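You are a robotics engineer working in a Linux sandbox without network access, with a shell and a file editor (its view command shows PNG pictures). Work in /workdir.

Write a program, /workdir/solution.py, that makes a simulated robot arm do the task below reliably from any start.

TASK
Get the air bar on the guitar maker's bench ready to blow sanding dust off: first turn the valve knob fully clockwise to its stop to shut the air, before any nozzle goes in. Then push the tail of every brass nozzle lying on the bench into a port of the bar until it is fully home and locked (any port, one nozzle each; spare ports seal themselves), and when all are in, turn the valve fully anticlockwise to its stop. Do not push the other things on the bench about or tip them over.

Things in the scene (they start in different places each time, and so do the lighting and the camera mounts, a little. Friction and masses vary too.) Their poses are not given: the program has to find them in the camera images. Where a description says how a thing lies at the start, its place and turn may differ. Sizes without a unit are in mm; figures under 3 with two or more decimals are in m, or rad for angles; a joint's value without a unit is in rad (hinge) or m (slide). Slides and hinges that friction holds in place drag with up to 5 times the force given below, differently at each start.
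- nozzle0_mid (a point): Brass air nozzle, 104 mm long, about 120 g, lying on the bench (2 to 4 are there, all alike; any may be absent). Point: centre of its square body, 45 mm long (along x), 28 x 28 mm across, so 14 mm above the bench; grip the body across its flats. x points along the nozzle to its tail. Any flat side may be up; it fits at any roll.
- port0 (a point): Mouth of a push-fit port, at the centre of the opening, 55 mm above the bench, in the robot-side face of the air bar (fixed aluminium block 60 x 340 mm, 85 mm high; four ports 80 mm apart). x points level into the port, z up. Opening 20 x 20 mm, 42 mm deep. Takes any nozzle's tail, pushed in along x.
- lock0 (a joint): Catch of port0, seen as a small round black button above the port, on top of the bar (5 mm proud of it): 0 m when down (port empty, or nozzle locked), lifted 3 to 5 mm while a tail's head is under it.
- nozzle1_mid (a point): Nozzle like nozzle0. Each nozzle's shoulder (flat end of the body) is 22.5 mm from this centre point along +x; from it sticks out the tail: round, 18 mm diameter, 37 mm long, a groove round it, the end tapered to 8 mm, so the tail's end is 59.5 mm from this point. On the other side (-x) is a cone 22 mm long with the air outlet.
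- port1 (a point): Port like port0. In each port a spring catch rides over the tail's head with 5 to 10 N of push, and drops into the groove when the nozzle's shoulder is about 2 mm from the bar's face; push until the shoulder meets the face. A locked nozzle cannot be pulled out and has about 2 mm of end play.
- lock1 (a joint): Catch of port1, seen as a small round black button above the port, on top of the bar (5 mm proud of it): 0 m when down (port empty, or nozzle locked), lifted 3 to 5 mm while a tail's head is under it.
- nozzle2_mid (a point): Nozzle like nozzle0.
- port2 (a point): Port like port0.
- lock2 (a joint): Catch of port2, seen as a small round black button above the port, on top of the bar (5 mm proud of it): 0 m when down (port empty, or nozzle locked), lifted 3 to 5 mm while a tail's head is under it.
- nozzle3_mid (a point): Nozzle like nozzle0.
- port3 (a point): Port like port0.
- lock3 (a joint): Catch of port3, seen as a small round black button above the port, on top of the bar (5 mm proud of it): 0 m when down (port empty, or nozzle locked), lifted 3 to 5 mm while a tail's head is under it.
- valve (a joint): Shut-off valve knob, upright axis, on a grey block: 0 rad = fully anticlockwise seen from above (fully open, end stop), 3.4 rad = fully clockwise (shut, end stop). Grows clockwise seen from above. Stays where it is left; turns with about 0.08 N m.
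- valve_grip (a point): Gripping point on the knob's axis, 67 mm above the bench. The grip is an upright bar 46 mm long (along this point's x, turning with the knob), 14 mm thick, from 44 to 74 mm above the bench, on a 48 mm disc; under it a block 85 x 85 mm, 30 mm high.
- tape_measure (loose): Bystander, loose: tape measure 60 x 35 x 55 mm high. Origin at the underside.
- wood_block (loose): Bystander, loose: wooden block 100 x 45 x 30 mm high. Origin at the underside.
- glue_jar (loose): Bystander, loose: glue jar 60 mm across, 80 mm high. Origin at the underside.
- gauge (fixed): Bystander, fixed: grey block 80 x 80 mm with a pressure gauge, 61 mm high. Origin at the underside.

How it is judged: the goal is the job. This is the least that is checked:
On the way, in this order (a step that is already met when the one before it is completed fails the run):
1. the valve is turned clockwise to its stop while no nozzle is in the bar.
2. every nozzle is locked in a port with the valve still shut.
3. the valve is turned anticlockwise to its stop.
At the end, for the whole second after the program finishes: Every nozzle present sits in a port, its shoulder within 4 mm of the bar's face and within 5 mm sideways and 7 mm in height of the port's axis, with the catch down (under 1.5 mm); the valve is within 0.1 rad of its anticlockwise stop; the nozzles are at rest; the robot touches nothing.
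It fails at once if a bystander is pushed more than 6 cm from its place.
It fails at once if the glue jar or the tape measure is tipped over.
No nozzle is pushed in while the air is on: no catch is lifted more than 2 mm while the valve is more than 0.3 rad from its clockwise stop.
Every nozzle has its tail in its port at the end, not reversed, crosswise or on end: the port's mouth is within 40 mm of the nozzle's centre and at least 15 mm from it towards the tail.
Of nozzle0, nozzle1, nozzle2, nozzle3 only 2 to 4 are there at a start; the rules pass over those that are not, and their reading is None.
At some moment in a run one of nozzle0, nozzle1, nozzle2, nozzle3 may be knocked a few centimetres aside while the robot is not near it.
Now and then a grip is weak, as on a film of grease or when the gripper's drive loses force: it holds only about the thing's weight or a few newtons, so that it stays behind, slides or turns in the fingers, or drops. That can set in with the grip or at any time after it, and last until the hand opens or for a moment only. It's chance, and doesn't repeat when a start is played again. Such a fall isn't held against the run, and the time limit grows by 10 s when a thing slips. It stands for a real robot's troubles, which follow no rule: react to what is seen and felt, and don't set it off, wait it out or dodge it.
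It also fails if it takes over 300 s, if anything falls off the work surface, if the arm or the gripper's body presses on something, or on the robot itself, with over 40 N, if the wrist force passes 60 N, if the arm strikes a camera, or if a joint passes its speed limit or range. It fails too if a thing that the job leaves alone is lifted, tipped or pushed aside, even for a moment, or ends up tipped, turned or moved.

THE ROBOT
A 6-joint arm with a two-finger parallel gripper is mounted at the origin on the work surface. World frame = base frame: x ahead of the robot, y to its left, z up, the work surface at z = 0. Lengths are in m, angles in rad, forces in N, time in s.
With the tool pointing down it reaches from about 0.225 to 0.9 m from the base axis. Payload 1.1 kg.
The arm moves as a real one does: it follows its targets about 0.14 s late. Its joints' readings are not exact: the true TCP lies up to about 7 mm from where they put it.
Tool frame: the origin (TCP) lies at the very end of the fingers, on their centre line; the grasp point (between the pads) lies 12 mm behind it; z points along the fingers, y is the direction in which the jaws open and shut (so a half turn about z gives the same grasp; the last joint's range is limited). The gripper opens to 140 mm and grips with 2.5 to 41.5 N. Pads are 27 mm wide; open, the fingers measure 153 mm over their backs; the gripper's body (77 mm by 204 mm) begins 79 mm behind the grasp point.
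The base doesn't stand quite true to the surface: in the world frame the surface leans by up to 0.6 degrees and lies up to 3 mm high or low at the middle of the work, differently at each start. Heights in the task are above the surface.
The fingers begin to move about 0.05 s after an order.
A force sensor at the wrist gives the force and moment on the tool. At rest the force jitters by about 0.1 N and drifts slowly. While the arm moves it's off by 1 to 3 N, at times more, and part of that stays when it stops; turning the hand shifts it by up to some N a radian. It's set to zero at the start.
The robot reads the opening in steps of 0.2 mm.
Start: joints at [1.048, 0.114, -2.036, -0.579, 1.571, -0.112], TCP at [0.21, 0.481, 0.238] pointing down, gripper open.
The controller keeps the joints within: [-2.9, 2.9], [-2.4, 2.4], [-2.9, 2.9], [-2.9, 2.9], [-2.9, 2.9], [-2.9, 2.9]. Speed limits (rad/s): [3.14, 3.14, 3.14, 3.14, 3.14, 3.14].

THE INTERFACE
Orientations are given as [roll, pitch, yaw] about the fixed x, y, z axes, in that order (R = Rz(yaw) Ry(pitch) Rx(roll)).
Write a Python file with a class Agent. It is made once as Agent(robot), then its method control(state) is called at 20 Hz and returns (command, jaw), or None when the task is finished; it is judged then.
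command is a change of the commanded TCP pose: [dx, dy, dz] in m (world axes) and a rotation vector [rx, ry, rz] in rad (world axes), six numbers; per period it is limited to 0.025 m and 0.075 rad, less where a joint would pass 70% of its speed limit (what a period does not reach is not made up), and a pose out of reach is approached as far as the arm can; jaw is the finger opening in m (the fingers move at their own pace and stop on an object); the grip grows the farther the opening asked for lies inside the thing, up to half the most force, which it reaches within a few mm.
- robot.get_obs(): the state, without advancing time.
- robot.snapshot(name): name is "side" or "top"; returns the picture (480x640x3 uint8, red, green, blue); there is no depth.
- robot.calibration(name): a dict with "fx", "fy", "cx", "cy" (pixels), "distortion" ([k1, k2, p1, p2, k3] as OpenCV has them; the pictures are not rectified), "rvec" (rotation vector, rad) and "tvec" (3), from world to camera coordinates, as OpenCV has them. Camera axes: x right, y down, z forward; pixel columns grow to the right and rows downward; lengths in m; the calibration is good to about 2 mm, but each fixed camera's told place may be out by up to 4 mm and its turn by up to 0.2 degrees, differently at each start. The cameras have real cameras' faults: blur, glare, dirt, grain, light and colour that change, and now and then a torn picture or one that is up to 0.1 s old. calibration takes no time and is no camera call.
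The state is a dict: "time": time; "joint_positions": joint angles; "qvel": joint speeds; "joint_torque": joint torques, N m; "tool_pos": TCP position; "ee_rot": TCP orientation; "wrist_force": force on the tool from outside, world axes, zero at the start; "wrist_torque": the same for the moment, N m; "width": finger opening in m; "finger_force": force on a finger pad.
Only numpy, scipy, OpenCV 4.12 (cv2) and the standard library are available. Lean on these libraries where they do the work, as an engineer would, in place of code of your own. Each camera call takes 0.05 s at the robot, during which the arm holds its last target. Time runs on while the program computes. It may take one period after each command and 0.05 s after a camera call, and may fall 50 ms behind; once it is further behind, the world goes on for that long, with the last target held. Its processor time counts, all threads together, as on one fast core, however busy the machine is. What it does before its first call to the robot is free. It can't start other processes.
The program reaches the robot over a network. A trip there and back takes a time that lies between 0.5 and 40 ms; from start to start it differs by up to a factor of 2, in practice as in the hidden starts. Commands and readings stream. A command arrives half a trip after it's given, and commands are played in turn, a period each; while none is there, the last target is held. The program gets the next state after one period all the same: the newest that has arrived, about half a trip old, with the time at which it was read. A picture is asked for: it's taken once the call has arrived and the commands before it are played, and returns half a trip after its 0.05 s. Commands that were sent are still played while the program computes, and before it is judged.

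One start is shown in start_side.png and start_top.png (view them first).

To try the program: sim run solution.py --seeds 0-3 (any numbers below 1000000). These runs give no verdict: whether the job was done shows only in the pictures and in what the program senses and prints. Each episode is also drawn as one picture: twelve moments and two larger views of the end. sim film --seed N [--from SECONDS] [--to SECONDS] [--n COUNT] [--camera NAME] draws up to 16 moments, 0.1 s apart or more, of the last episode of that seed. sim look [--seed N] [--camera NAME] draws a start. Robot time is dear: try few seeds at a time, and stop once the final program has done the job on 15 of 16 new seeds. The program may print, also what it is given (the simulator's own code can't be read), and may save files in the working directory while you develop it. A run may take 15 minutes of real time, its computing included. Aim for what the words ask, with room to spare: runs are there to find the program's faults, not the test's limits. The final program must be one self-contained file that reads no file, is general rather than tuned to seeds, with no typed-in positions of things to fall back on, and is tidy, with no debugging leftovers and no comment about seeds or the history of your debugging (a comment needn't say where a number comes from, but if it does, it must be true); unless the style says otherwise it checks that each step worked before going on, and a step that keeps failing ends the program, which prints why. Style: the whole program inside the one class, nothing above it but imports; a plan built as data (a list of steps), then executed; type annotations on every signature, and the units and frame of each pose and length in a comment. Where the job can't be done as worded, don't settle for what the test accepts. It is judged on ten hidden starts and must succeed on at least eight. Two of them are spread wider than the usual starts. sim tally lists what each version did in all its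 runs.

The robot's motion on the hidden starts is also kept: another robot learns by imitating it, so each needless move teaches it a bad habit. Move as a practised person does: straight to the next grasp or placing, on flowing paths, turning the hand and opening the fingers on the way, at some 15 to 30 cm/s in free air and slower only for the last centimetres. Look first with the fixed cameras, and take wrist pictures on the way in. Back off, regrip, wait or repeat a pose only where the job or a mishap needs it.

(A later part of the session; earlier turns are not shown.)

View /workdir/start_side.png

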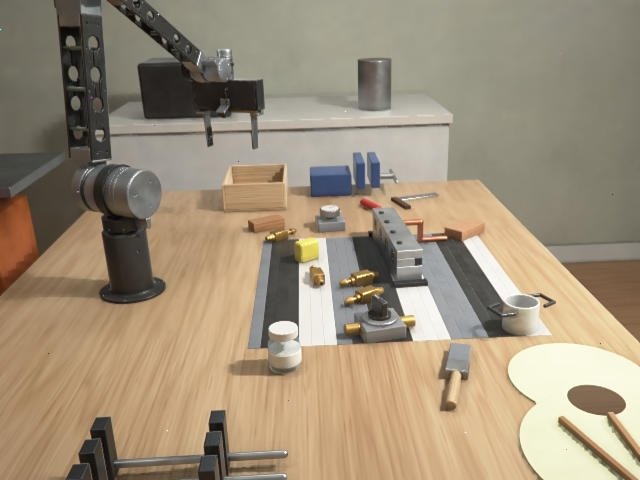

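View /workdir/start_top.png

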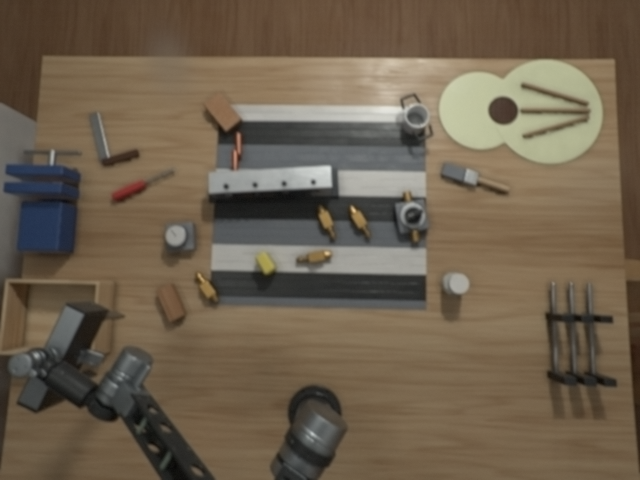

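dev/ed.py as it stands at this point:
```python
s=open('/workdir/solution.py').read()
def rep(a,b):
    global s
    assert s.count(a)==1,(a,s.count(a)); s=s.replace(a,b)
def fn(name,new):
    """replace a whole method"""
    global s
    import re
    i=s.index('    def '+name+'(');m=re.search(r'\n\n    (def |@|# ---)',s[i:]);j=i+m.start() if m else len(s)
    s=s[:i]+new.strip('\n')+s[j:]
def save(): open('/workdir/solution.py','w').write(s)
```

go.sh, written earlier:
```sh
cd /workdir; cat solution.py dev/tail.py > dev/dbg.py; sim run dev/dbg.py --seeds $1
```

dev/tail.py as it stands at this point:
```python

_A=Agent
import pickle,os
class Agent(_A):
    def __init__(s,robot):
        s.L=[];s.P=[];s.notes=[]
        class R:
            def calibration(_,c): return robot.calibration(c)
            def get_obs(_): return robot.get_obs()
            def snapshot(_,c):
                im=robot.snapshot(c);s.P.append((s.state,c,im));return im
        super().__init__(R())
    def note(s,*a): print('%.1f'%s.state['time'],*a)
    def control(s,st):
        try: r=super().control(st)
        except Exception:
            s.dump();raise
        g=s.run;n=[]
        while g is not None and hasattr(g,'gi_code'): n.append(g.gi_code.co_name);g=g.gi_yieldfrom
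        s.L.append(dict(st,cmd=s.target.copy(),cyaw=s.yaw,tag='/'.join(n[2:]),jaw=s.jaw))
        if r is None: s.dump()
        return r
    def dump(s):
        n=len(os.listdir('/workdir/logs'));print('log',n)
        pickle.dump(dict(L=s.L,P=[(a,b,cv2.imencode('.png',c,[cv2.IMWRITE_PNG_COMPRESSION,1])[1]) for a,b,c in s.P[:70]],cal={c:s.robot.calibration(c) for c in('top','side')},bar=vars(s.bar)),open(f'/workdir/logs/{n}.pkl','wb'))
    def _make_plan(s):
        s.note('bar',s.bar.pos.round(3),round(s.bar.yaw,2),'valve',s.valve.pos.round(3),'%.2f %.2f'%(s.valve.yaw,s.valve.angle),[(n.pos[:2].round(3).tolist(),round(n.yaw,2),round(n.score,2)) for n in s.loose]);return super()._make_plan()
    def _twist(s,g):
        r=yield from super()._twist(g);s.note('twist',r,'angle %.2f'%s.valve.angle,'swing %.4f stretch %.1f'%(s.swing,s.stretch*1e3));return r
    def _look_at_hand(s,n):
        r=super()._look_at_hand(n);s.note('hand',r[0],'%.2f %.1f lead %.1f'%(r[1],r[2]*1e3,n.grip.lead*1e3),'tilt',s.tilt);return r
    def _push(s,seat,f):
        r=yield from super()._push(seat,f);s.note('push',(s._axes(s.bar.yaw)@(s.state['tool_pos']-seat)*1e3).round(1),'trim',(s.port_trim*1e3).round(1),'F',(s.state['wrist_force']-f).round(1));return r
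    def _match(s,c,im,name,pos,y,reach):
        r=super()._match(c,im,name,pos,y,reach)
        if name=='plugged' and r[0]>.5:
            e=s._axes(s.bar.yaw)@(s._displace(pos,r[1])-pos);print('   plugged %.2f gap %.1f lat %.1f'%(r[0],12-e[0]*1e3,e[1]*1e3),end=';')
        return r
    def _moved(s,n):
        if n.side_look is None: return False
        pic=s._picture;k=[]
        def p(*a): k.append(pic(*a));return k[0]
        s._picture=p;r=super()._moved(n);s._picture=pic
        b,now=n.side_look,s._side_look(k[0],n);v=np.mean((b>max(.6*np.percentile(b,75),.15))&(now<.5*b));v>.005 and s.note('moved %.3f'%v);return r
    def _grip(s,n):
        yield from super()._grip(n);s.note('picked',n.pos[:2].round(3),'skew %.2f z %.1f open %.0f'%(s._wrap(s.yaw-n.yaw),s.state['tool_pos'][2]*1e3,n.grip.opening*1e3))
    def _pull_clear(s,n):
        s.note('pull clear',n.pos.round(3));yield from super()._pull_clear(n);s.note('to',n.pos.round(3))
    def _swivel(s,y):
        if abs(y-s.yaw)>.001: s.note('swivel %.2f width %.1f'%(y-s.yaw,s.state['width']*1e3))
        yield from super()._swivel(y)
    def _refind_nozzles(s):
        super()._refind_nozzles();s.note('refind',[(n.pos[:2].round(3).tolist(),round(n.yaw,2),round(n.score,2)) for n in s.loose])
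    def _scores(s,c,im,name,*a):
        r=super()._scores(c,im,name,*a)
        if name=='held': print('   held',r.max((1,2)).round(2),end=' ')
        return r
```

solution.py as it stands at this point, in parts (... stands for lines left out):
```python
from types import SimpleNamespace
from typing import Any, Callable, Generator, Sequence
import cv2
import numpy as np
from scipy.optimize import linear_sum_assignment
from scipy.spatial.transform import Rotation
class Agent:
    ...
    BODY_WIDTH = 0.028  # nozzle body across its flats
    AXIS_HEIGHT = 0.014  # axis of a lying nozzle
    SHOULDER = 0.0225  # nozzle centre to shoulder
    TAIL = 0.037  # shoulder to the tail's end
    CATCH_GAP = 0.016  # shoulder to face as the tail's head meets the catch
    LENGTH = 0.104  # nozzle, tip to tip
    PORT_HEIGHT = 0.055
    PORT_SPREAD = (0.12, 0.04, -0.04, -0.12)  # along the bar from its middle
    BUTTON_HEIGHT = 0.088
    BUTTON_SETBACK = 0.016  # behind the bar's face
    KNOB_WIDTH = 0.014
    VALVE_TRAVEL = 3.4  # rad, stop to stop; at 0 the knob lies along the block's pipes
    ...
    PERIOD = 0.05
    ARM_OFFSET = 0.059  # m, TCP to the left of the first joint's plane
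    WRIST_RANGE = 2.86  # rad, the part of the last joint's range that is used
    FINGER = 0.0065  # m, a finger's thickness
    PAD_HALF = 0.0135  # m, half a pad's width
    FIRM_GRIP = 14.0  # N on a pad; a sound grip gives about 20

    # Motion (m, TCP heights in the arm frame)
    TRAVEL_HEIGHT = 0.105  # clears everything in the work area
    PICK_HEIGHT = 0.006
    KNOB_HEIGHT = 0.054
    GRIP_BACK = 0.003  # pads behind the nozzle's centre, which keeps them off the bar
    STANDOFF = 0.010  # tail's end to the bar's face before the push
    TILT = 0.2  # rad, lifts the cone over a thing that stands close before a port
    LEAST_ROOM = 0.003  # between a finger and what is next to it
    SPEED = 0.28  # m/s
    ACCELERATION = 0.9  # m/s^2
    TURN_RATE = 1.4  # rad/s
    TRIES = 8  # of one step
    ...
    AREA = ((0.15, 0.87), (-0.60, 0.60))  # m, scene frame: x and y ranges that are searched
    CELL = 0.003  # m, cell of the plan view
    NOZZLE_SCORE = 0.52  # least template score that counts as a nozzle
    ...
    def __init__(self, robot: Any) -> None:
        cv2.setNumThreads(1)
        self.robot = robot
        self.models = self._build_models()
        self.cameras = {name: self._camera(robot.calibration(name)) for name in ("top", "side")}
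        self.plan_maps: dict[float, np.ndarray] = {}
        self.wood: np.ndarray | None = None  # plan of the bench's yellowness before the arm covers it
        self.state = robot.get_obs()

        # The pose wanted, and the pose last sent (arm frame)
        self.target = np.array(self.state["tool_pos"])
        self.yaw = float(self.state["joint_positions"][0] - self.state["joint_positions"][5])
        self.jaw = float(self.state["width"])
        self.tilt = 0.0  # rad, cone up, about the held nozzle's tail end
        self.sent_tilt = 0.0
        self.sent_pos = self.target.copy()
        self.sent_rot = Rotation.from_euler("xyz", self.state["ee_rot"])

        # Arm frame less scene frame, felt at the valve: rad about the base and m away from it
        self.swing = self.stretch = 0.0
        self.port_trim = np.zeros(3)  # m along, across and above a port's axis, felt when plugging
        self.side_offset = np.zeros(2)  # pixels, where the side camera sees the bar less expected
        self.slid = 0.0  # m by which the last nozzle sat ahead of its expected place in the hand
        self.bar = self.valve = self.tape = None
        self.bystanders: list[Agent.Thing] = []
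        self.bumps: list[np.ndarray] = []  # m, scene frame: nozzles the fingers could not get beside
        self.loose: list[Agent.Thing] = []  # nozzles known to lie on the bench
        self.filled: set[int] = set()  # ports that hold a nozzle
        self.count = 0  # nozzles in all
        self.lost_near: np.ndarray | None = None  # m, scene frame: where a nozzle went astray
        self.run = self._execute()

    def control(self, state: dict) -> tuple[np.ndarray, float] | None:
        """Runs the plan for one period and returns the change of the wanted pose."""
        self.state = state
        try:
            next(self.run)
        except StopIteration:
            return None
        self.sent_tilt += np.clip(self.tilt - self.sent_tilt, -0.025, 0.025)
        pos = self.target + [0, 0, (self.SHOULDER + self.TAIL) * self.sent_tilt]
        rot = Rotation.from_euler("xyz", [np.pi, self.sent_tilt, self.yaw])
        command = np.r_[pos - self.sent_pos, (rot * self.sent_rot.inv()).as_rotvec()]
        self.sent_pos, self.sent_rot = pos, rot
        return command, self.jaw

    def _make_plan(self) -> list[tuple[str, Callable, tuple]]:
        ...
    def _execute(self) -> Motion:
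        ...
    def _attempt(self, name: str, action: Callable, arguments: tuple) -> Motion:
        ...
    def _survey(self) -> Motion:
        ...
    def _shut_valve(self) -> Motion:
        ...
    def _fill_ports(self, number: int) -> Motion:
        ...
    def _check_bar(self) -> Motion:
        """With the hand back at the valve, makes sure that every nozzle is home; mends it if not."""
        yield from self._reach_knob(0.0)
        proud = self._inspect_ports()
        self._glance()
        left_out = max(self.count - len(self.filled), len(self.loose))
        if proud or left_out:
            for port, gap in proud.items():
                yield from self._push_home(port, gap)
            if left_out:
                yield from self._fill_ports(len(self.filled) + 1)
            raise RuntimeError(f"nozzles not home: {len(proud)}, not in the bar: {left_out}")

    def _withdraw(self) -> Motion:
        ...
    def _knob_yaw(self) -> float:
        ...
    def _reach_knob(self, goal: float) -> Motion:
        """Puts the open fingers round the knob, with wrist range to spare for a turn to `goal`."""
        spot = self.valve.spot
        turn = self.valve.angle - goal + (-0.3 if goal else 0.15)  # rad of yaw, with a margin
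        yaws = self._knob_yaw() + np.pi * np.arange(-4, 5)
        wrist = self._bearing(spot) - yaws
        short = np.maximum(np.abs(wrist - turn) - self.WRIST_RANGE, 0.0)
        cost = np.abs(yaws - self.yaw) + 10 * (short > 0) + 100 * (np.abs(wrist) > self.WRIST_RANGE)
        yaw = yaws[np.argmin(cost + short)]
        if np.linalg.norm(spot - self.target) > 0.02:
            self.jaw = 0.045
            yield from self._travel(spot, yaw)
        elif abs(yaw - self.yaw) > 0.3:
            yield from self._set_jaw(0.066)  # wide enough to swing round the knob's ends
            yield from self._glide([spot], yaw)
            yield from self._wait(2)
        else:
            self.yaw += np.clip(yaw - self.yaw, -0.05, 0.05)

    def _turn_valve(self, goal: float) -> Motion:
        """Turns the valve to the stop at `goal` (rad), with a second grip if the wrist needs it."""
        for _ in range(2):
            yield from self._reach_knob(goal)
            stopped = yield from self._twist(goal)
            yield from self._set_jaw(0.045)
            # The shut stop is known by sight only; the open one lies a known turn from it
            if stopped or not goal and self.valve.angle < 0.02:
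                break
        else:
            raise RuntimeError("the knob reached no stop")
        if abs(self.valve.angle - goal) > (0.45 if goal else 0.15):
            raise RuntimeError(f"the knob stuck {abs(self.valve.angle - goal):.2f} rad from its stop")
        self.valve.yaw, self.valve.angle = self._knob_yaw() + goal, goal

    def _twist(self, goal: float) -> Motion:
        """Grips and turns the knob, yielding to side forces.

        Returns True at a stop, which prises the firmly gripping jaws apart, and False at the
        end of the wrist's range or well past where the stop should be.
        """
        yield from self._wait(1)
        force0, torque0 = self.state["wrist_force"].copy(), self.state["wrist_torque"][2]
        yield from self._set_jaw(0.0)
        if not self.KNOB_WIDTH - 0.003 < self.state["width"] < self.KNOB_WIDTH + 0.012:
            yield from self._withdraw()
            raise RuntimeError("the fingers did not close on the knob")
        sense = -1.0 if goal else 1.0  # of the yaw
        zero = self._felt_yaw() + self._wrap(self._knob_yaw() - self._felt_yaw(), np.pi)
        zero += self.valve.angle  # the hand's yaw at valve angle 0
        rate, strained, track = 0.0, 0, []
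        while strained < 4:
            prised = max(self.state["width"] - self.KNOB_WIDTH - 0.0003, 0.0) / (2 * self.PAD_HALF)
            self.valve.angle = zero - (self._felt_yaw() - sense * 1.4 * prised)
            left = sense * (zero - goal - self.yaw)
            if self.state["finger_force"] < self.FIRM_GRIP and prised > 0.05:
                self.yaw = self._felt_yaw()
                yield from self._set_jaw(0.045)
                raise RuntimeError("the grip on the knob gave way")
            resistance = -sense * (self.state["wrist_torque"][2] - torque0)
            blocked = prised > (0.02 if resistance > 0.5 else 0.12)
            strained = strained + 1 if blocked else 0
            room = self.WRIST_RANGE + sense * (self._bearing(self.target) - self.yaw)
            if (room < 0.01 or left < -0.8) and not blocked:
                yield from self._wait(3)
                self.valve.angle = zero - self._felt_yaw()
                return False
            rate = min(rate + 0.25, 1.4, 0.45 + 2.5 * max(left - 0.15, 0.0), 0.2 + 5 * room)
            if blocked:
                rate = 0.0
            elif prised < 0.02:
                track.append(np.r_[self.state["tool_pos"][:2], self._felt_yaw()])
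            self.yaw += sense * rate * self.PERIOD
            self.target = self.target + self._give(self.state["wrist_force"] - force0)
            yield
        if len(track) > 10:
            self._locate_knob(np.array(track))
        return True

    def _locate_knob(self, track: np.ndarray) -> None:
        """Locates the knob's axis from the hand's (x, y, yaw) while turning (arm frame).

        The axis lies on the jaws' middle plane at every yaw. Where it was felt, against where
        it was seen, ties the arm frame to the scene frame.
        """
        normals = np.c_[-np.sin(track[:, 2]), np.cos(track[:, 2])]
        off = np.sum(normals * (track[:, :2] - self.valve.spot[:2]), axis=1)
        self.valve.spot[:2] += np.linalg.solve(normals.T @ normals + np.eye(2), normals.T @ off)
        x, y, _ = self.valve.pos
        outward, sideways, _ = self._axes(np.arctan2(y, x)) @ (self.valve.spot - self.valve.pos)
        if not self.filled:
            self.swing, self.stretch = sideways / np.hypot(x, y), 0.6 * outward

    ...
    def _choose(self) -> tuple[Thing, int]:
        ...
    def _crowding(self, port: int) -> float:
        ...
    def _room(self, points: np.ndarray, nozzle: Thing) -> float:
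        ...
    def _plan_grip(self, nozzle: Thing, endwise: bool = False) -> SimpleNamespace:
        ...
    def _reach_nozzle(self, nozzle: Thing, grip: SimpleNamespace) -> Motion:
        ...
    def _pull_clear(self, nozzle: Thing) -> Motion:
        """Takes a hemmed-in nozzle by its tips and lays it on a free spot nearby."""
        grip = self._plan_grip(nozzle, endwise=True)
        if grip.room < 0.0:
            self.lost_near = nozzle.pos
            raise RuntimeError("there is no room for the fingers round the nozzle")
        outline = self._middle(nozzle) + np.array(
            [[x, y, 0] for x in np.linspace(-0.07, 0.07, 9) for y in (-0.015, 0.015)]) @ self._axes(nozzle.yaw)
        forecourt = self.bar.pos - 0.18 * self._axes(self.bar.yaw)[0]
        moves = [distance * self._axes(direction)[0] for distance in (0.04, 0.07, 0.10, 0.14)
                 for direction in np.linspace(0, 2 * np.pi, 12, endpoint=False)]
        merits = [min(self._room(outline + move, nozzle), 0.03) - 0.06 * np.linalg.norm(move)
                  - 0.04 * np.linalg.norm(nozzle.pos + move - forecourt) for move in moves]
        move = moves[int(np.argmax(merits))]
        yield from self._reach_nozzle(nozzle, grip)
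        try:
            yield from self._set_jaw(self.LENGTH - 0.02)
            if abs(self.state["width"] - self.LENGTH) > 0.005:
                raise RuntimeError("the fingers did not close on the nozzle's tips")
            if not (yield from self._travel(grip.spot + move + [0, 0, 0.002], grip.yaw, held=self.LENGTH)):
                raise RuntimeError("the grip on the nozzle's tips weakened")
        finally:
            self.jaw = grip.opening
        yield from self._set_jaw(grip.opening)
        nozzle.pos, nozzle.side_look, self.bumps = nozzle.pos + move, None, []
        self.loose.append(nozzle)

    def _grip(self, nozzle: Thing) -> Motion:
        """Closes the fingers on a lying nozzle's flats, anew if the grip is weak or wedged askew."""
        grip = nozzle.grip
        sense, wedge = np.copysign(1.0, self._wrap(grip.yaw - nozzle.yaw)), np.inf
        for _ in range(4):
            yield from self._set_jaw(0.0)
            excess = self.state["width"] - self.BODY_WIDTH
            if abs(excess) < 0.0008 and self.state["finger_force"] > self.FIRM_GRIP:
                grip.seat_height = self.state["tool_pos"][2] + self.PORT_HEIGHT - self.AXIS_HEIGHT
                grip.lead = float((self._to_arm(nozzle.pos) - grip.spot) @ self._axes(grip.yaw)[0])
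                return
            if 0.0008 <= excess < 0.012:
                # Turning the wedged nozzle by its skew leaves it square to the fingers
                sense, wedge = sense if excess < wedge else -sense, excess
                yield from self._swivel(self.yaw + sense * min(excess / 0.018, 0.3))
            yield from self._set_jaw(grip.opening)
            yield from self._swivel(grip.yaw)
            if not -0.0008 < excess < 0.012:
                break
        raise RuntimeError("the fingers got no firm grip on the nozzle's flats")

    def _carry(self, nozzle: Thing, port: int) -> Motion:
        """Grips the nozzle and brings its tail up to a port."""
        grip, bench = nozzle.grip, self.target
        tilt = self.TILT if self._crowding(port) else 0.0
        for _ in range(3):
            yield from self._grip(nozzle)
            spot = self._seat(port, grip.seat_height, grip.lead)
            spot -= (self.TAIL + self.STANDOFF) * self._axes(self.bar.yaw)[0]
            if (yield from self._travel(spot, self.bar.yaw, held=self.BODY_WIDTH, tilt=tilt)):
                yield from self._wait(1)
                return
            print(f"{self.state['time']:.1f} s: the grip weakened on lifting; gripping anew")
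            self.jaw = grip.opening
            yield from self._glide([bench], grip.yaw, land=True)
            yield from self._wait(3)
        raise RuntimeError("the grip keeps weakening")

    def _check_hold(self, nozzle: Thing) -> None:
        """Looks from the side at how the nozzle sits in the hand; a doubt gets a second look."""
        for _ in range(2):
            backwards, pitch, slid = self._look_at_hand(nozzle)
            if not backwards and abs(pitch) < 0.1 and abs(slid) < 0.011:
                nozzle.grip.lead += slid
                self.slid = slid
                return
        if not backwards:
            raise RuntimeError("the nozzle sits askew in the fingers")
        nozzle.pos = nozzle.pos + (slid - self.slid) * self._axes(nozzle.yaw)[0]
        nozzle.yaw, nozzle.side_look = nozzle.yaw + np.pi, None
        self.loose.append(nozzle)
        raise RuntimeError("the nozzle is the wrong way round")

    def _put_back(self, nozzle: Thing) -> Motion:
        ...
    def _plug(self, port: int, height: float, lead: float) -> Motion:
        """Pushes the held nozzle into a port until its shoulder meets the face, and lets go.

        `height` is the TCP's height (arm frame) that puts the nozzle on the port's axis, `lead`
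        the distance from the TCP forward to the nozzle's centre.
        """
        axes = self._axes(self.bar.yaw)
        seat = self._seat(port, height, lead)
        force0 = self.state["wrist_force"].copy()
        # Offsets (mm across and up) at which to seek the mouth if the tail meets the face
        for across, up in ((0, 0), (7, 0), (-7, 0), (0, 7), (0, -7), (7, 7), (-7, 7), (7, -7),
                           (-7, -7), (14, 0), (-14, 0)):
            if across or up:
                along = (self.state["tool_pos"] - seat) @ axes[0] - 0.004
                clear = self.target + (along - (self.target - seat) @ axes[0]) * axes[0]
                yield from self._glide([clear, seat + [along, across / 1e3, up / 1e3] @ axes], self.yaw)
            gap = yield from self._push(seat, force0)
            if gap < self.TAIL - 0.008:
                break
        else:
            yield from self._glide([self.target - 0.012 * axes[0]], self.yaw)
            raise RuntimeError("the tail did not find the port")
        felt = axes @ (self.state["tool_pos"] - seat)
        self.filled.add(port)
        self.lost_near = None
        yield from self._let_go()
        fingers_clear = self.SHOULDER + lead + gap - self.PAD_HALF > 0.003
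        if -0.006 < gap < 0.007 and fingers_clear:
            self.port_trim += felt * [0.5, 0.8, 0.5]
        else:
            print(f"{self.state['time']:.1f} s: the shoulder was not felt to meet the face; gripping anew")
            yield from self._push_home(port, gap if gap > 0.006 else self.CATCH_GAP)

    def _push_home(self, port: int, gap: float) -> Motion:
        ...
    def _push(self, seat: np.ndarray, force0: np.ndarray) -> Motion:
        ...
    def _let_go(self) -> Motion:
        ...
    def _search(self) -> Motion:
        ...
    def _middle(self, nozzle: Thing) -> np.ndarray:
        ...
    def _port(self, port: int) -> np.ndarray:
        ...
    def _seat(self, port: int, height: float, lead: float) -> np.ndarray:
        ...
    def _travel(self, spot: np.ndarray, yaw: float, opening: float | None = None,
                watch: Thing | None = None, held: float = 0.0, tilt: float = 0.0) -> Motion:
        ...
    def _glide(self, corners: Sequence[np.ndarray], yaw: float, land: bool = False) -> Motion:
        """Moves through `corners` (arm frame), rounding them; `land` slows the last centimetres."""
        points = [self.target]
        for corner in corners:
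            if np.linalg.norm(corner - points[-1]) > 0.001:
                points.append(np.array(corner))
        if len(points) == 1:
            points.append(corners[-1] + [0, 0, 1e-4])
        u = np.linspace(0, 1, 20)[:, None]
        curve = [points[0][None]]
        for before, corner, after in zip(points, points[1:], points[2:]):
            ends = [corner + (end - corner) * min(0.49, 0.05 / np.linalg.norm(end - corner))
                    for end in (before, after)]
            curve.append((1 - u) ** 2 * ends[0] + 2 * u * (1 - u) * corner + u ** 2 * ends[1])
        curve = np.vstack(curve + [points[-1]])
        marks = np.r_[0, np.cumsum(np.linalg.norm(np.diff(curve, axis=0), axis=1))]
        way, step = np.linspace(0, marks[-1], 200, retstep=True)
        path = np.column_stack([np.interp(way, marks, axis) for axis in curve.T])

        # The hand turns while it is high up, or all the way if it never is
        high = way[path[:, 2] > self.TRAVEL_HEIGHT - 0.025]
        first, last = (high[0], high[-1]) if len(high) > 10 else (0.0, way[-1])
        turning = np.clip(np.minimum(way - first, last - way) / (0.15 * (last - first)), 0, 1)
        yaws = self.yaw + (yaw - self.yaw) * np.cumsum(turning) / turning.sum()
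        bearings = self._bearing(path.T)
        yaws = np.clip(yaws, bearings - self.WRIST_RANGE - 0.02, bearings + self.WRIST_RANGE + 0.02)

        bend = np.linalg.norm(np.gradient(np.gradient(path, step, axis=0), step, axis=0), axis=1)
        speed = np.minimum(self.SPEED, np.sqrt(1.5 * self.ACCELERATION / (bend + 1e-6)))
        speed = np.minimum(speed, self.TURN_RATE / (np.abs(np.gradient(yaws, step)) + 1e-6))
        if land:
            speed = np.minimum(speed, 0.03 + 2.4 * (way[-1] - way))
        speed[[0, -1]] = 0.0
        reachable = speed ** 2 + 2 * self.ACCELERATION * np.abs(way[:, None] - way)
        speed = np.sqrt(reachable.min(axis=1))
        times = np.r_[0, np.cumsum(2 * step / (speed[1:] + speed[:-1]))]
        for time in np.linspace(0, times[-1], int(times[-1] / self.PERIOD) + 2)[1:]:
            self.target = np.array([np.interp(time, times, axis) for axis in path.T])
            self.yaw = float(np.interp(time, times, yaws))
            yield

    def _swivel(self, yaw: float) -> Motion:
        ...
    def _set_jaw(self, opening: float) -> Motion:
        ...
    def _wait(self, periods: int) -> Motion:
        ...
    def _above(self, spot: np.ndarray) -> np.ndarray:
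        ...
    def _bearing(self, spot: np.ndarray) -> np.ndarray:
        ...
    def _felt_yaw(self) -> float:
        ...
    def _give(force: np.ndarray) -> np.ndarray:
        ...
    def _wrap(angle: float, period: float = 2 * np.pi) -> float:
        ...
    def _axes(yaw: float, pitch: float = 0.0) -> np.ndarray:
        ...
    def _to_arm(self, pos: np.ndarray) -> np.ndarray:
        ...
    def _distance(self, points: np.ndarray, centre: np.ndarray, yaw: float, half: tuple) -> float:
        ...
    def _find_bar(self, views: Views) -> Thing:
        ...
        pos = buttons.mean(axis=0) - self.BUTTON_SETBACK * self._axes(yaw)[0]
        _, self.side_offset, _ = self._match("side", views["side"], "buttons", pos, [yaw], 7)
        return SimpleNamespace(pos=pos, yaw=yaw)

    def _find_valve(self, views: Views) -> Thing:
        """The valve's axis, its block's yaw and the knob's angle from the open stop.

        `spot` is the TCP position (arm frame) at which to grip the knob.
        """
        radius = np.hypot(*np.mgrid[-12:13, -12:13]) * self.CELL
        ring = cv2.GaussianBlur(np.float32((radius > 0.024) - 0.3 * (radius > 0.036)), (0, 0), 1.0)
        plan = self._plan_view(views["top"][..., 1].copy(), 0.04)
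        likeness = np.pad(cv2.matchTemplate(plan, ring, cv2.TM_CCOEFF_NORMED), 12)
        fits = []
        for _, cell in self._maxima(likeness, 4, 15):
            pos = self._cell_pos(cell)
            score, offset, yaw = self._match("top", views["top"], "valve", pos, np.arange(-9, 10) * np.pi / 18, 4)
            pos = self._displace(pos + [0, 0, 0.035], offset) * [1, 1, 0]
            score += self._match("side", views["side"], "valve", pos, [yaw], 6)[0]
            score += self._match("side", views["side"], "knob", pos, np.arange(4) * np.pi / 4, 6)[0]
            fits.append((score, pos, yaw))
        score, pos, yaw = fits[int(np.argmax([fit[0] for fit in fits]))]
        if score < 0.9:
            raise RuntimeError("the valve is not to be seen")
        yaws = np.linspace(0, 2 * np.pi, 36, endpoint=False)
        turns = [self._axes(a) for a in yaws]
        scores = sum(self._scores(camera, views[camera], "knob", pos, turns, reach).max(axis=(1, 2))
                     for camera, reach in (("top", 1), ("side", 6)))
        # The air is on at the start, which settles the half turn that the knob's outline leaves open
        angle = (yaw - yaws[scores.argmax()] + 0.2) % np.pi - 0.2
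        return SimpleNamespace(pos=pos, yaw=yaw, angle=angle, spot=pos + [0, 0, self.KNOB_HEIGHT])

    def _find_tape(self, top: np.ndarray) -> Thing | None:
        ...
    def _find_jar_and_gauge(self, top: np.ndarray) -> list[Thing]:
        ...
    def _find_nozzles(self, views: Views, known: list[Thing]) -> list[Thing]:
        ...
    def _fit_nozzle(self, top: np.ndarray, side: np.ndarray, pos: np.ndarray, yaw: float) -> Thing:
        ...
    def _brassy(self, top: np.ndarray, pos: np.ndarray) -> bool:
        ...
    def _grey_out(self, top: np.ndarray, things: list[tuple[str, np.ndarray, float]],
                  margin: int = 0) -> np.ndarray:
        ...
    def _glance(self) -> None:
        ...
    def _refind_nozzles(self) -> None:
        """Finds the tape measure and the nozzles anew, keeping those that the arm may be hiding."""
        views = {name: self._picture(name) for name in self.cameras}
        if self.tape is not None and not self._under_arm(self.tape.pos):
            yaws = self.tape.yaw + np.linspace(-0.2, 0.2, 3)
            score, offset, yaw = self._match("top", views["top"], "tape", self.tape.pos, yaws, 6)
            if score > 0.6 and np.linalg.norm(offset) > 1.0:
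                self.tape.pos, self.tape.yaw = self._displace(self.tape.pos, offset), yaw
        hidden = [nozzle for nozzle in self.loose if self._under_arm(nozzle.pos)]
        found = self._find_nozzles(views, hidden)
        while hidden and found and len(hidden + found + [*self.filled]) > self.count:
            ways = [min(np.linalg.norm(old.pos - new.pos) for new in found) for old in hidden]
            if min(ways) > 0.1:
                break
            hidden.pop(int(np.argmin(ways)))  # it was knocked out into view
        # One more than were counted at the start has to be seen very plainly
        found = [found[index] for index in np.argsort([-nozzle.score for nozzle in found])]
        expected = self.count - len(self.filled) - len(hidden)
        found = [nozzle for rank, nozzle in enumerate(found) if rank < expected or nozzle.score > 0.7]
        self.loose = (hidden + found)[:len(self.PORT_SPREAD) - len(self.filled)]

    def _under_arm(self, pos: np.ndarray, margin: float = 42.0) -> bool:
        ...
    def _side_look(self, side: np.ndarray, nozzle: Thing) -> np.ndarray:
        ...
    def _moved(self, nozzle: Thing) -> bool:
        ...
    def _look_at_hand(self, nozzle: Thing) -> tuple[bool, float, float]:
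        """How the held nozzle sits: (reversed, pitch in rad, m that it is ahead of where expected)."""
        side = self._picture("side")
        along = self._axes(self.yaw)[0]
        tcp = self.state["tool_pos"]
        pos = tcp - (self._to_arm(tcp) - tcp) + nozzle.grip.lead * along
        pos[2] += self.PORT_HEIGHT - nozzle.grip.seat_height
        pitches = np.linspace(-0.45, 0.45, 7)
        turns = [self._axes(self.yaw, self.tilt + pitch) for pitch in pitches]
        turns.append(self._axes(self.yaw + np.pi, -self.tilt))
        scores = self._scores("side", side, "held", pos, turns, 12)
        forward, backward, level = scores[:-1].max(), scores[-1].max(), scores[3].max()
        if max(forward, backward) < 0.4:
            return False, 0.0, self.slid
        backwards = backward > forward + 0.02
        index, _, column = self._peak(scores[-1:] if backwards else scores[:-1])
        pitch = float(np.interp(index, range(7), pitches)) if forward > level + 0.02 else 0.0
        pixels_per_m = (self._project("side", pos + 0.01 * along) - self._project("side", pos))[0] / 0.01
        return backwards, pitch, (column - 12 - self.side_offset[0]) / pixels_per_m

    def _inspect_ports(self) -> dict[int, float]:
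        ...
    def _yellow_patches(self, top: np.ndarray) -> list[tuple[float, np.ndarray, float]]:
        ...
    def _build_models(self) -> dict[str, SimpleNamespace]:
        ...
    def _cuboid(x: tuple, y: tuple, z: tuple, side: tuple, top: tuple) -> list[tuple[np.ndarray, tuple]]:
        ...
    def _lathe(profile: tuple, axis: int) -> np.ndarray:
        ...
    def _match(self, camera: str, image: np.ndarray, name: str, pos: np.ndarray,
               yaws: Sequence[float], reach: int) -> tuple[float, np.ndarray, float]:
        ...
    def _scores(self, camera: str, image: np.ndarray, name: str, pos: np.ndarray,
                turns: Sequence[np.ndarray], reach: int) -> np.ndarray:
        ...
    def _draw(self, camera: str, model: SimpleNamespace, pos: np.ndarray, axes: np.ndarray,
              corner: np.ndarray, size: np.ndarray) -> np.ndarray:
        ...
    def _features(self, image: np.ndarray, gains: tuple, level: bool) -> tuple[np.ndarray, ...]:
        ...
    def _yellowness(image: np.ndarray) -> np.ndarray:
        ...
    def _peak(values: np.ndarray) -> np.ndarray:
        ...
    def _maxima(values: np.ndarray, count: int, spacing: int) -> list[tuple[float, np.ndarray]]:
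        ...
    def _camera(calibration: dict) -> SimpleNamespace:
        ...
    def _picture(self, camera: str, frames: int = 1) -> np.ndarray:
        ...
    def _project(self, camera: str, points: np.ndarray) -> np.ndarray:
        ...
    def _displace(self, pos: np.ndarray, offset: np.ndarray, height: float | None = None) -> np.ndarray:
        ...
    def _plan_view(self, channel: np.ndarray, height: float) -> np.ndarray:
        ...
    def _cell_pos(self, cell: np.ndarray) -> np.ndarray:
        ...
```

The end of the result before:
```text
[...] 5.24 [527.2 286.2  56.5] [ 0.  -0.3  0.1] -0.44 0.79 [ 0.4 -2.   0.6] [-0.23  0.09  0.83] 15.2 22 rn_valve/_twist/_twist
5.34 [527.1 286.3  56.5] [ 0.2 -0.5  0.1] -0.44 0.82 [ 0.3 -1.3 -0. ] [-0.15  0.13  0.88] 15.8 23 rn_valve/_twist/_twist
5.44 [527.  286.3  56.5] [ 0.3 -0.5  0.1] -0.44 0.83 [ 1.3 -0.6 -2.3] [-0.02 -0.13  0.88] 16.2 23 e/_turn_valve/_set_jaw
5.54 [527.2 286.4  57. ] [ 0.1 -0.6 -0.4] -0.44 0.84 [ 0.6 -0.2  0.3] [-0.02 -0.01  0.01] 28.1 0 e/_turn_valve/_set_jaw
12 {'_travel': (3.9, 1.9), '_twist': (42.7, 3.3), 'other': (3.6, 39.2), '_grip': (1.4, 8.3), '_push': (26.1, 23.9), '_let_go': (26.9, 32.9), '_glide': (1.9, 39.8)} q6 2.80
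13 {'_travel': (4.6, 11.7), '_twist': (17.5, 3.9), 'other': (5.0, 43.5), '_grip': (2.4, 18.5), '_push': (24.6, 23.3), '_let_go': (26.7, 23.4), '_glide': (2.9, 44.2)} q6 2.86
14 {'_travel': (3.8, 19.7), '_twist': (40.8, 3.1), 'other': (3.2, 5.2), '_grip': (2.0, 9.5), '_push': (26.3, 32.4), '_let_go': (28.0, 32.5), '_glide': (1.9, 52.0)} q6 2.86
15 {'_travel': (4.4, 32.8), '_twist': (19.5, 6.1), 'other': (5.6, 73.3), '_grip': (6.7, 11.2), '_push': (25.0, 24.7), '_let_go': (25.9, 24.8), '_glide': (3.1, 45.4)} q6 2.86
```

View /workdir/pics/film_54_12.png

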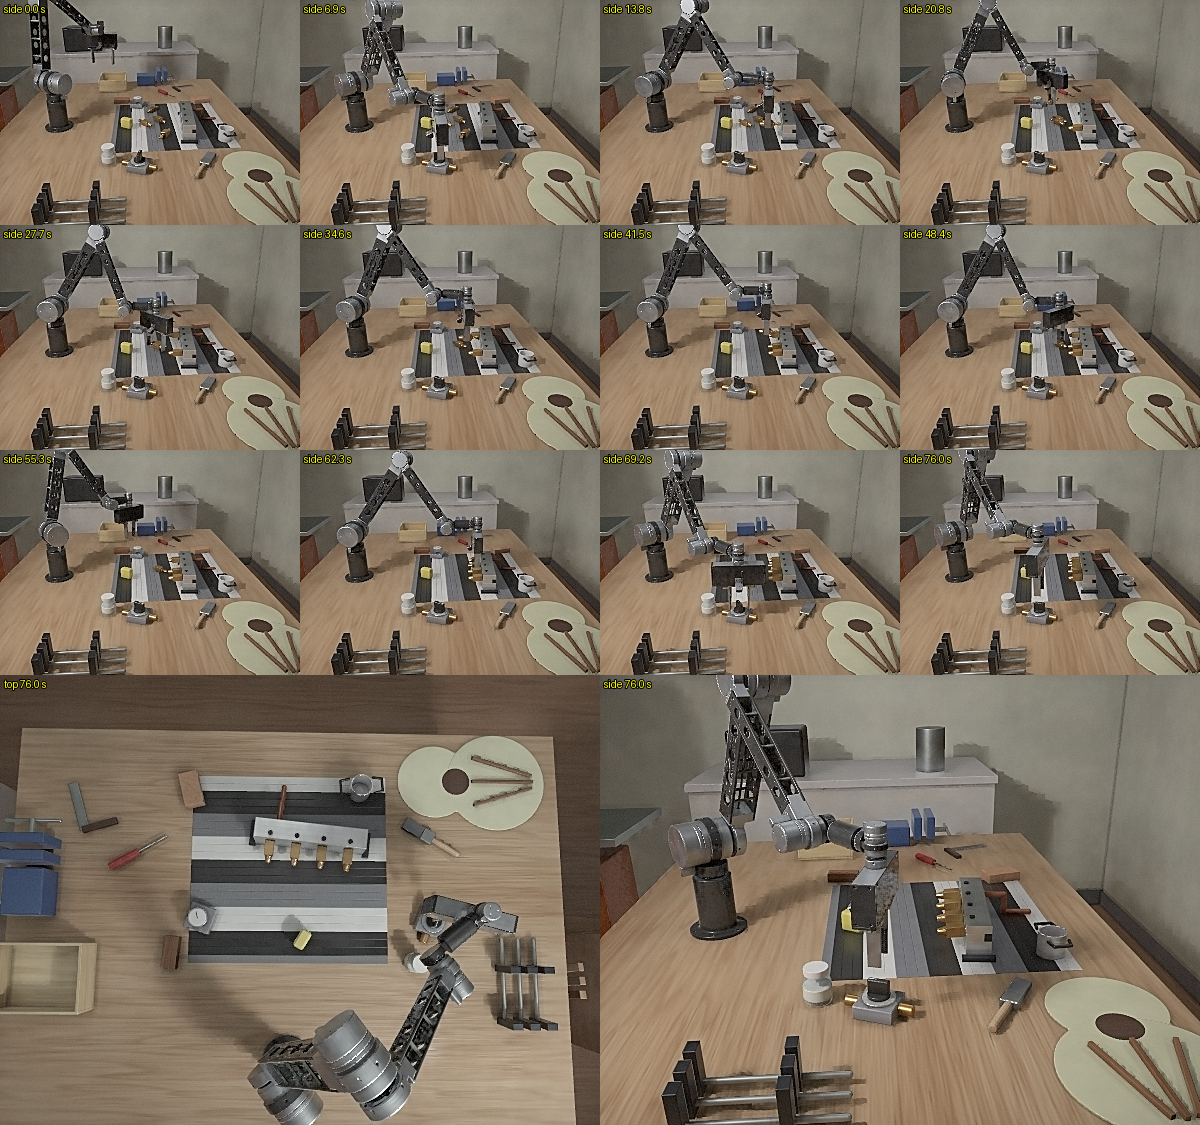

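```bash
cd /workdir/dev; cat > e8.py <<'E'
from ed import *
import ed
rep('''        command = np.r_[pos - self.sent_pos, (rot * self.sent_rot.inv()).as_rotvec()]
        self.sent_pos, self.sent_rot = pos, rot
        return command, self.jaw
''','''        step, turn = pos - self.sent_pos, (rot * self.sent_rot.inv()).as_rotvec()
        # Kept within a period's limits, so that nothing is lost; the rest follows in the next period
        step /= max(np.linalg.norm(step) / 0.016, 1.0)
        turn /= max(np.linalg.norm(turn) / 0.074, 1.0)
        self.sent_pos, self.sent_rot = self.sent_pos + step, Rotation.from_rotvec(turn) * self.sent_rot
        return np.r_[step, turn], self.jaw
''')
rep('''        speed = np.minimum(speed, self.TURN_RATE / (np.abs(np.gradient(yaws, step)) + 1e-6))
''','''        for angles, rate in ((yaws, self.TURN_RATE), (bearings - yaws, self.WRIST_RATE)):
            speed = np.minimum(speed, rate / (np.abs(np.gradient(angles, step)) + 1e-6))
''')
rep("    FINGER =","    WRIST_RATE = 1.9  # rad/s, likewise of its speed\n    USUAL_SWING = -0.006  # rad about the base by which the joints usually read off the top camera\n    FINGER =")
rep("self.swing = self.stretch = 0.0","self.swing, self.stretch = self.USUAL_SWING, 0.0")
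rep("angle=angle, spot=pos + [0, 0, self.KNOB_HEIGHT])","angle=angle, felt=False,\n                               spot=self._to_arm(pos) + [0, 0, self.KNOB_HEIGHT])")
rep("at which to grip the knob.","at which to grip the knob; `felt` tells whether\n        it has been confirmed by touch.")
rep("        x, y, _ = self.valve.pos\n","        self.valve.felt = True\n        x, y, _ = self.valve.pos\n")
rep("            self.jaw = 0.045\n            yield from self._travel(spot, yaw)","            self.jaw = 0.054\n            yield from self._travel(spot, yaw)")
rep('''        yield from self._set_jaw(0.0)
        if not self.KNOB_WIDTH''','''        if not self.valve.felt:
            yield from self._centre_on_knob(force0)
        yield from self._set_jaw(0.0)
        if not self.KNOB_WIDTH''')
rep("    def _twist(",'''    def _centre_on_knob(self, force0: np.ndarray) -> Motion:
        """Closes the fingers gently, so that the one that touches first draws the hand over."""
        self.jaw = 0.036
        for _ in range(40):
            force = self.state["wrist_force"] - force0
            self.jaw -= 0.002 * np.clip(1 - np.linalg.norm(force) / 12, 0.2, 1.0)
            self.target = self.target + self._give(force)
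            yield
            if self.jaw < self.KNOB_WIDTH + 0.002:
                return

    def _twist(''')
rep("        rate, strained, track = 0.0, 0, []\n","        rate, strained, track, drags = 0.0, 0, [], [0.3]\n")
rep("if resistance > 0.5 else 0.12)","if resistance > max(np.median(drags) + 0.15, 0.5) else 0.12)")
rep("self._felt_yaw()])\n","self._felt_yaw()])\n                drags.append(resistance)  # N m\n")
rep("(0.45 if goal else 0.15)","(0.35 if goal else 0.15)")
rep("backward > forward + 0.02","backward > forward + 0.05");rep("forward > level + 0.02","forward > level + 0.06")
rep("abs(slid) < 0.011:","-0.012 < slid < 0.016:")
rep("gap - self.PAD_HALF > 0.003","gap > self.PAD_HALF")
rep("STANDOFF = 0.010","STANDOFF = 0.012")
rep("spot = self._seat(port, grip.seat_height, grip.lead)","spot = self._seat(port, grip.seat_height, grip.lead + self.slid)")
rep("nozzle.score > 0.7]","nozzle.score > 0.66]")
rep("yield from self._fill_ports(len(self.filled) + 1)","yield from self._fill_ports(min(len(self.filled) + 1, len(self.PORT_SPREAD)))")
rep("            self.jaw = grip.opening\n            yield from self._glide([bench]",'            self.jaw, self.target = grip.opening, self.state["tool_pos"] + [0, 0, 0.01]\n            yield from self._glide([bench]')
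save()
s=open('tail.py').read().replace("print('   held',r.max((1,2)).round(2),end=' ')","print('   held %.2f/%.2f/%.2f row %.1f'%(r[3].max(),r[:-1].max(),r[-1].max(),s._peak(r[3])[0]-12-s.side_offset[1]),end=' ')")
open('tail.py','w').write(s)
E
python3 e8.py; cat > inj.py <<'E'

_B=Agent
class Agent(_B):
    k=0;weak=0
    def _carry(s,n,p):
        s.k+=1
        if s.k==1: s.port_trim=np.array([0,.011,0.])
        yield from super()._carry(n,p)
    def control(s,st):
        r=super().control(st)
        if r is None: return r
        tag=s.L[-1]['tag']
        if s.k==2 and '_push' in tag and 'home' not in tag: r=(r[0],0.0272)
        if s.k==3 and '_carry/_travel' in tag and s.weak<8 and s.jaw==0: s.weak+=1;r=(r[0],0.0277)
        if s.k==4 and '_carry/_travel' in tag and st['tool_pos'][2]>.09 and np.hypot(*(st['tool_pos']-s.bar.pos)[:2])<.17: r=(r[0],0.034 if st['tool_pos'][2]>.1 else 0)
        return r
E
cat ../solution.py tail.py inj.py > dbg2.py; cd ..; sim run dev/dbg2.py --seeds 13 | cut -c1-250 | head -70; bash dev/go.sh 17,0,3 | cut -c1-250 | head -100
```

```text
seed 13: ran (65.18 s, 0.67 s of it while the program computed)
  peaks (forces smoothed over 0.04 s; joint_speed as a share of its limit): {'wrist_N': 28.37, 'joint_speed': 0.54}
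  printed:
    0.1 bar [0.649 0.03  0.   ] -0.08 valve [ 0.446 -0.379  0.   ] -0.51 1.59 [([0.514, 0.114], 6.03, 0.74), ([0.508, -0.167], 1.3, 0.71), ([0.469, 0.004], 1.89, 0.72), ([0.375, -0.251], 2.38, 0.72)]
    8.1 twist True angle 3.42 swing -0.0071 stretch -0.4
    12.2 swivel -0.23 width 32.1
    13.0 swivel 0.23 width 58.6
    13.8 picked [ 0.375 -0.251] skew -0.25 z 6.4 open 61
       held 0.61/0.61/0.42 row -0.8 16.7 hand False 0.00 0.8 lead 2.9 tilt 0.0
    17.7 push [-38.2   0.5  -2.7] trim [ 0. 11.  0.] F [-10.7   0.8   2.3]
    18.7 push [-38.2   7.5  -2.3] trim [ 0. 11.  0.] F [-10.4   0.5   2. ]
    21.3 push [ -0.9 -11.2  -1.2] trim [ 0. 11.  0.] F [-22.    0.6  12. ]
    24.4 picked [ 0.508 -0.167] skew 0.00 z 6.8 open 54
       held 0.51/0.51/0.47 row -1.1 26.7 hand False 0.00 -0.8 lead 3.0 tilt 0.0
    29.3 push [ 0.3 -2.7 -0.5] trim [-0.5  2.  -0.6] F [-24.6   2.3  14.2]
    32.8 picked [0.469 0.004] skew 0.00 z 6.8 open 54
       held 0.39/0.39/0.24 row -1.1 35.5 hand False 0.00 -0.8 lead 3.0 tilt 0.0
    37.9 push [-2.  -0.4 -0.2] trim [-0.3 -0.1 -0.8] F [-21.4   0.8  12. ]
    40.4 picked [0.514 0.114] skew 0.00 z 6.9 open 54
    41.9 s, plug in nozzle 4: the nozzle slipped out of the fingers
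       plugged 0.66 gap 2.7 lat -0.9;   plugged 0.70 gap 2.6 lat -0.9;   plugged 0.69 gap 3.0 lat 0.3;43.8 refind [([0.568, 0.121], 6.09, 0.7)]
    46.9 picked [0.568 0.121] skew -0.00 z 6.9 open 54
       held 0.42/0.42/0.29 row -1.3 48.5 hand False 0.00 -1.4 lead 3.0 tilt 0.0
    51.1 push [ 3.2  0.3 -0.1] trim [-1.3 -0.4 -0.9] F [-25.   -1.6  14.9]
       plugged 0.67 gap 2.1 lat -0.7;   plugged 0.68 gap 3.3 lat -0.4;   plugged 0.71 gap 3.4 lat -0.7;   plugged 0.72 gap 3.3 lat -0.2;57.8 twist False angle 0.58 swing -0.0071 stretch -0.4
    62.5 twist True angle -0.03 swing -0.0071 stretch -0.4
    Done: 4 nozzles are locked in and the air is on.
    log 16
seed 13 drawn, picture: /workdir/pics/film_55_13.png
1 run
seed 17: ran (43.85 s, 0.47 s of it while the program computed)
  peaks (forces smoothed over 0.04 s; joint_speed as a share of its limit): {'wrist_N': 26.55, 'joint_speed': 0.5}
  printed:
    0.1 bar [ 0.586 -0.039  0.   ] -0.04 valve [0.516 0.296 0.   ] -0.05 2.05 [([0.497, 0.099], 4.56, 0.74), ([0.366, 0.25], 0.55, 0.7), ([0.456, -0.049], 1.95, 0.72)]
    6.3 twist True angle 3.42 swing -0.0167 stretch 0.5
    9.3 picked [0.497 0.099] skew 0.00 z 7.5 open 54
    9.4 s: the grip weakened on lifting; gripping anew
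    10.2 picked [0.497 0.099] skew 0.00 z 6.9 open 54
       held 0.61/0.61/0.40 row -0.7 12.7 hand False 0.00 -6.1 lead 3.0 tilt 0.0
    15.6 push [ 2.4  0.7 -0.2] trim [0. 0. 0.] F [-16.8   0.1   4.7]
    19.1 picked [ 0.456 -0.049] skew 0.00 z 7.5 open 54
       held 0.52/0.52/0.38 row -0.3 21.7 hand False 0.00 -8.5 lead 3.0 tilt 0.0
    24.3 push [ 0.6  0.7 -0.5] trim [ 1.2  0.6 -0.1] F [-21.3   1.2  12.8]
    27.8 picked [0.366 0.25 ] skew 0.00 z 7.5 open 54
       held 0.39/0.39/0.19 row -0.8 30.1 hand False 0.00 -8.5 lead 3.0 tilt 0.0
    32.8 push [-8.   0.7 -0.8] trim [ 1.5  1.2 -0.3] F [-19.2  -0.    4.5]
    33.1 s: the shoulder was not felt to meet the face; gripping anew
    34.8 push [-9.9  0.8  1.9] trim [ 1.5  1.2 -0.3] F [-16.5  -0.7   3.2]
       plugged 0.72 gap 1.9 lat -0.1;   plugged 0.73 gap 2.5 lat -1.7;   plugged 0.70 gap 1.9 lat -1.1;41.3 twist True angle -0.02 swing -0.0167 stretch 0.5
    Done: 3 nozzles are locked in and the air is on.
    log 18
seed 0: ran (38.22 s, 0.37 s of it while the program computed)
  peaks (forces smoothed over 0.04 s; joint_speed as a share of its limit): {'wrist_N': 24.23, 'joint_speed': 0.58}
  printed:
    0.1 bar [0.638 0.039 0.   ] -0.16 valve [ 0.618 -0.348  0.   ] 0.51 1.21 [([0.589, 0.203], 3.0, 0.73), ([0.498, -0.278], 0.91, 0.73)]
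    8.3 twist True angle 3.43 swing -0.0085 stretch -0.9
    13.2 picked [ 0.498 -0.278] skew 0.00 z 6.5 open 54
       held 0.63/0.63/0.41 row 0.1 15.4 hand False 0.00 1.6 lead 3.0 tilt 0.0
    17.8 push [-0.4 -0.6 -0.3] trim [0. 0. 0.] F [-20.9   3.2  13.2]
    22.2 picked [0.589 0.203] skew 0.00 z 8.2 open 54
       held 0.57/0.57/0.45 row -1.3 25.7 hand False 0.00 5.3 lead 3.0 tilt 0.0
    27.8 push [-3.  -0.1 -1.4] trim [-0.2 -0.5 -0.1] F [-19.9   0.3  10.7]
       plugged 0.69 gap 0.8 lat -1.5;   plugged 0.76 gap 3.0 lat -1.6;35.7 twist True angle -0.04 swing -0.0085 stretch -0.9
    Done: 2 nozzles are locked in and the air is on.
    log 17
seed 3: ran (60.16 s, 0.58 s of it while the program computed)
  peaks (forces smoothed over 0.04 s; joint_speed as a share of its limit): {'wrist_N': 24.72, 'joint_speed': 0.5}
  printed:
    0.1 bar [ 0.658 -0.003  0.   ] 0.03 valve [ 0.586 -0.308  0.   ] -0.54 1.73 [([0.546, -0.008], 2.89, 0.72), ([0.513, -0.132], 0.63, 0.74), ([0.413, -0.104], 4.31, 0.72), ([0.432, 0.127], 4.67, 0.73)]
    7.9 twist True angle 3.44 swing -0.0037 stretch -0.7
    11.1 picked [ 0.513 -0.132] skew 0.00 z 6.5 open 54
       held 0.55/0.55/0.51 row -0.0 12.9 hand False 0.00 1.1 lead 3.0 tilt 0.0
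    15.4 push [-0.8 -0.   0.7] trim [0. 0. 0.] F [-23.3   0.8  12.2]
    19.4 swivel -0.11 width 29.9
    20.0 swivel 0.11 width 55.6
    20.6 picked [ 0.546 -0.008] skew -0.15 z 6.1 open 58
       held 0.66/0.66/0.45 row -0.2 23.8 hand False 0.00 0.0 lead 3.0 tilt 0.0
    26.6 push [ 1.3  0.2 -0.1] trim [-0.4 -0.   0.3] F [-22.2  -1.6   8.8]
    29.9 picked [0.432 0.127] skew 0.00 z 6.6 open 54
       held 0.50/0.50/0.35 row 0.4 32.4 hand False 0.00 -1.3 lead 3.0 tilt 0.0
    35.0 push [1.  0.2 1.5] trim [0.3 0.2 0.3] F [-21.3  -0.7   9.8]
    38.6 picked [ 0.413 -0.104] skew 0.00 z 6.6 open 54
       held 0.38/0.38/0.28 row 2.6 41.4 hand False 0.00 -1.3 lead 3.0 tilt 0.0
    42.5 push [-36.8   0.6  -3.1] trim [0.8 0.3 1.1] F [-10.8   0.    1.8]
    43.5 push [-36.7   7.5  -2.6] trim [0.8 0.3 1.1] F [-10.6   0.1   2.5]
    44.6 push [-36.8  -7.4  -2.8] trim [0.8 0.3 1.1] F [-10.4   0.4   1.7]
    47.3 push [-0.2  0.1  7.8] trim [0.8 0.3 1.1] F [-19.7  -1.2   5.1]
       plugged 0.68 gap 2.4 lat -1.5;   plugged 0.68 gap 0.6 lat -0.6;   plugged 0.68 gap 1.7 lat -0.7;   plugged 0.64 gap 0.7 lat 1.3;53.1 twist False angle 0.29 swing -0.0037 stretch -0.7
    57.5 twist True angle -0.04 swing -0.0037 stretch -0.7
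    Done: 4 nozzles are locked in and the air is on.
    log 19
seed 0 drawn, picture: /workdir/pics/film_58_0.png
seed 3 drawn, picture: /workdir/pics/film_58_3.png
seed 17 drawn, picture: /workdir/pics/film_58_17.png
3 run
```

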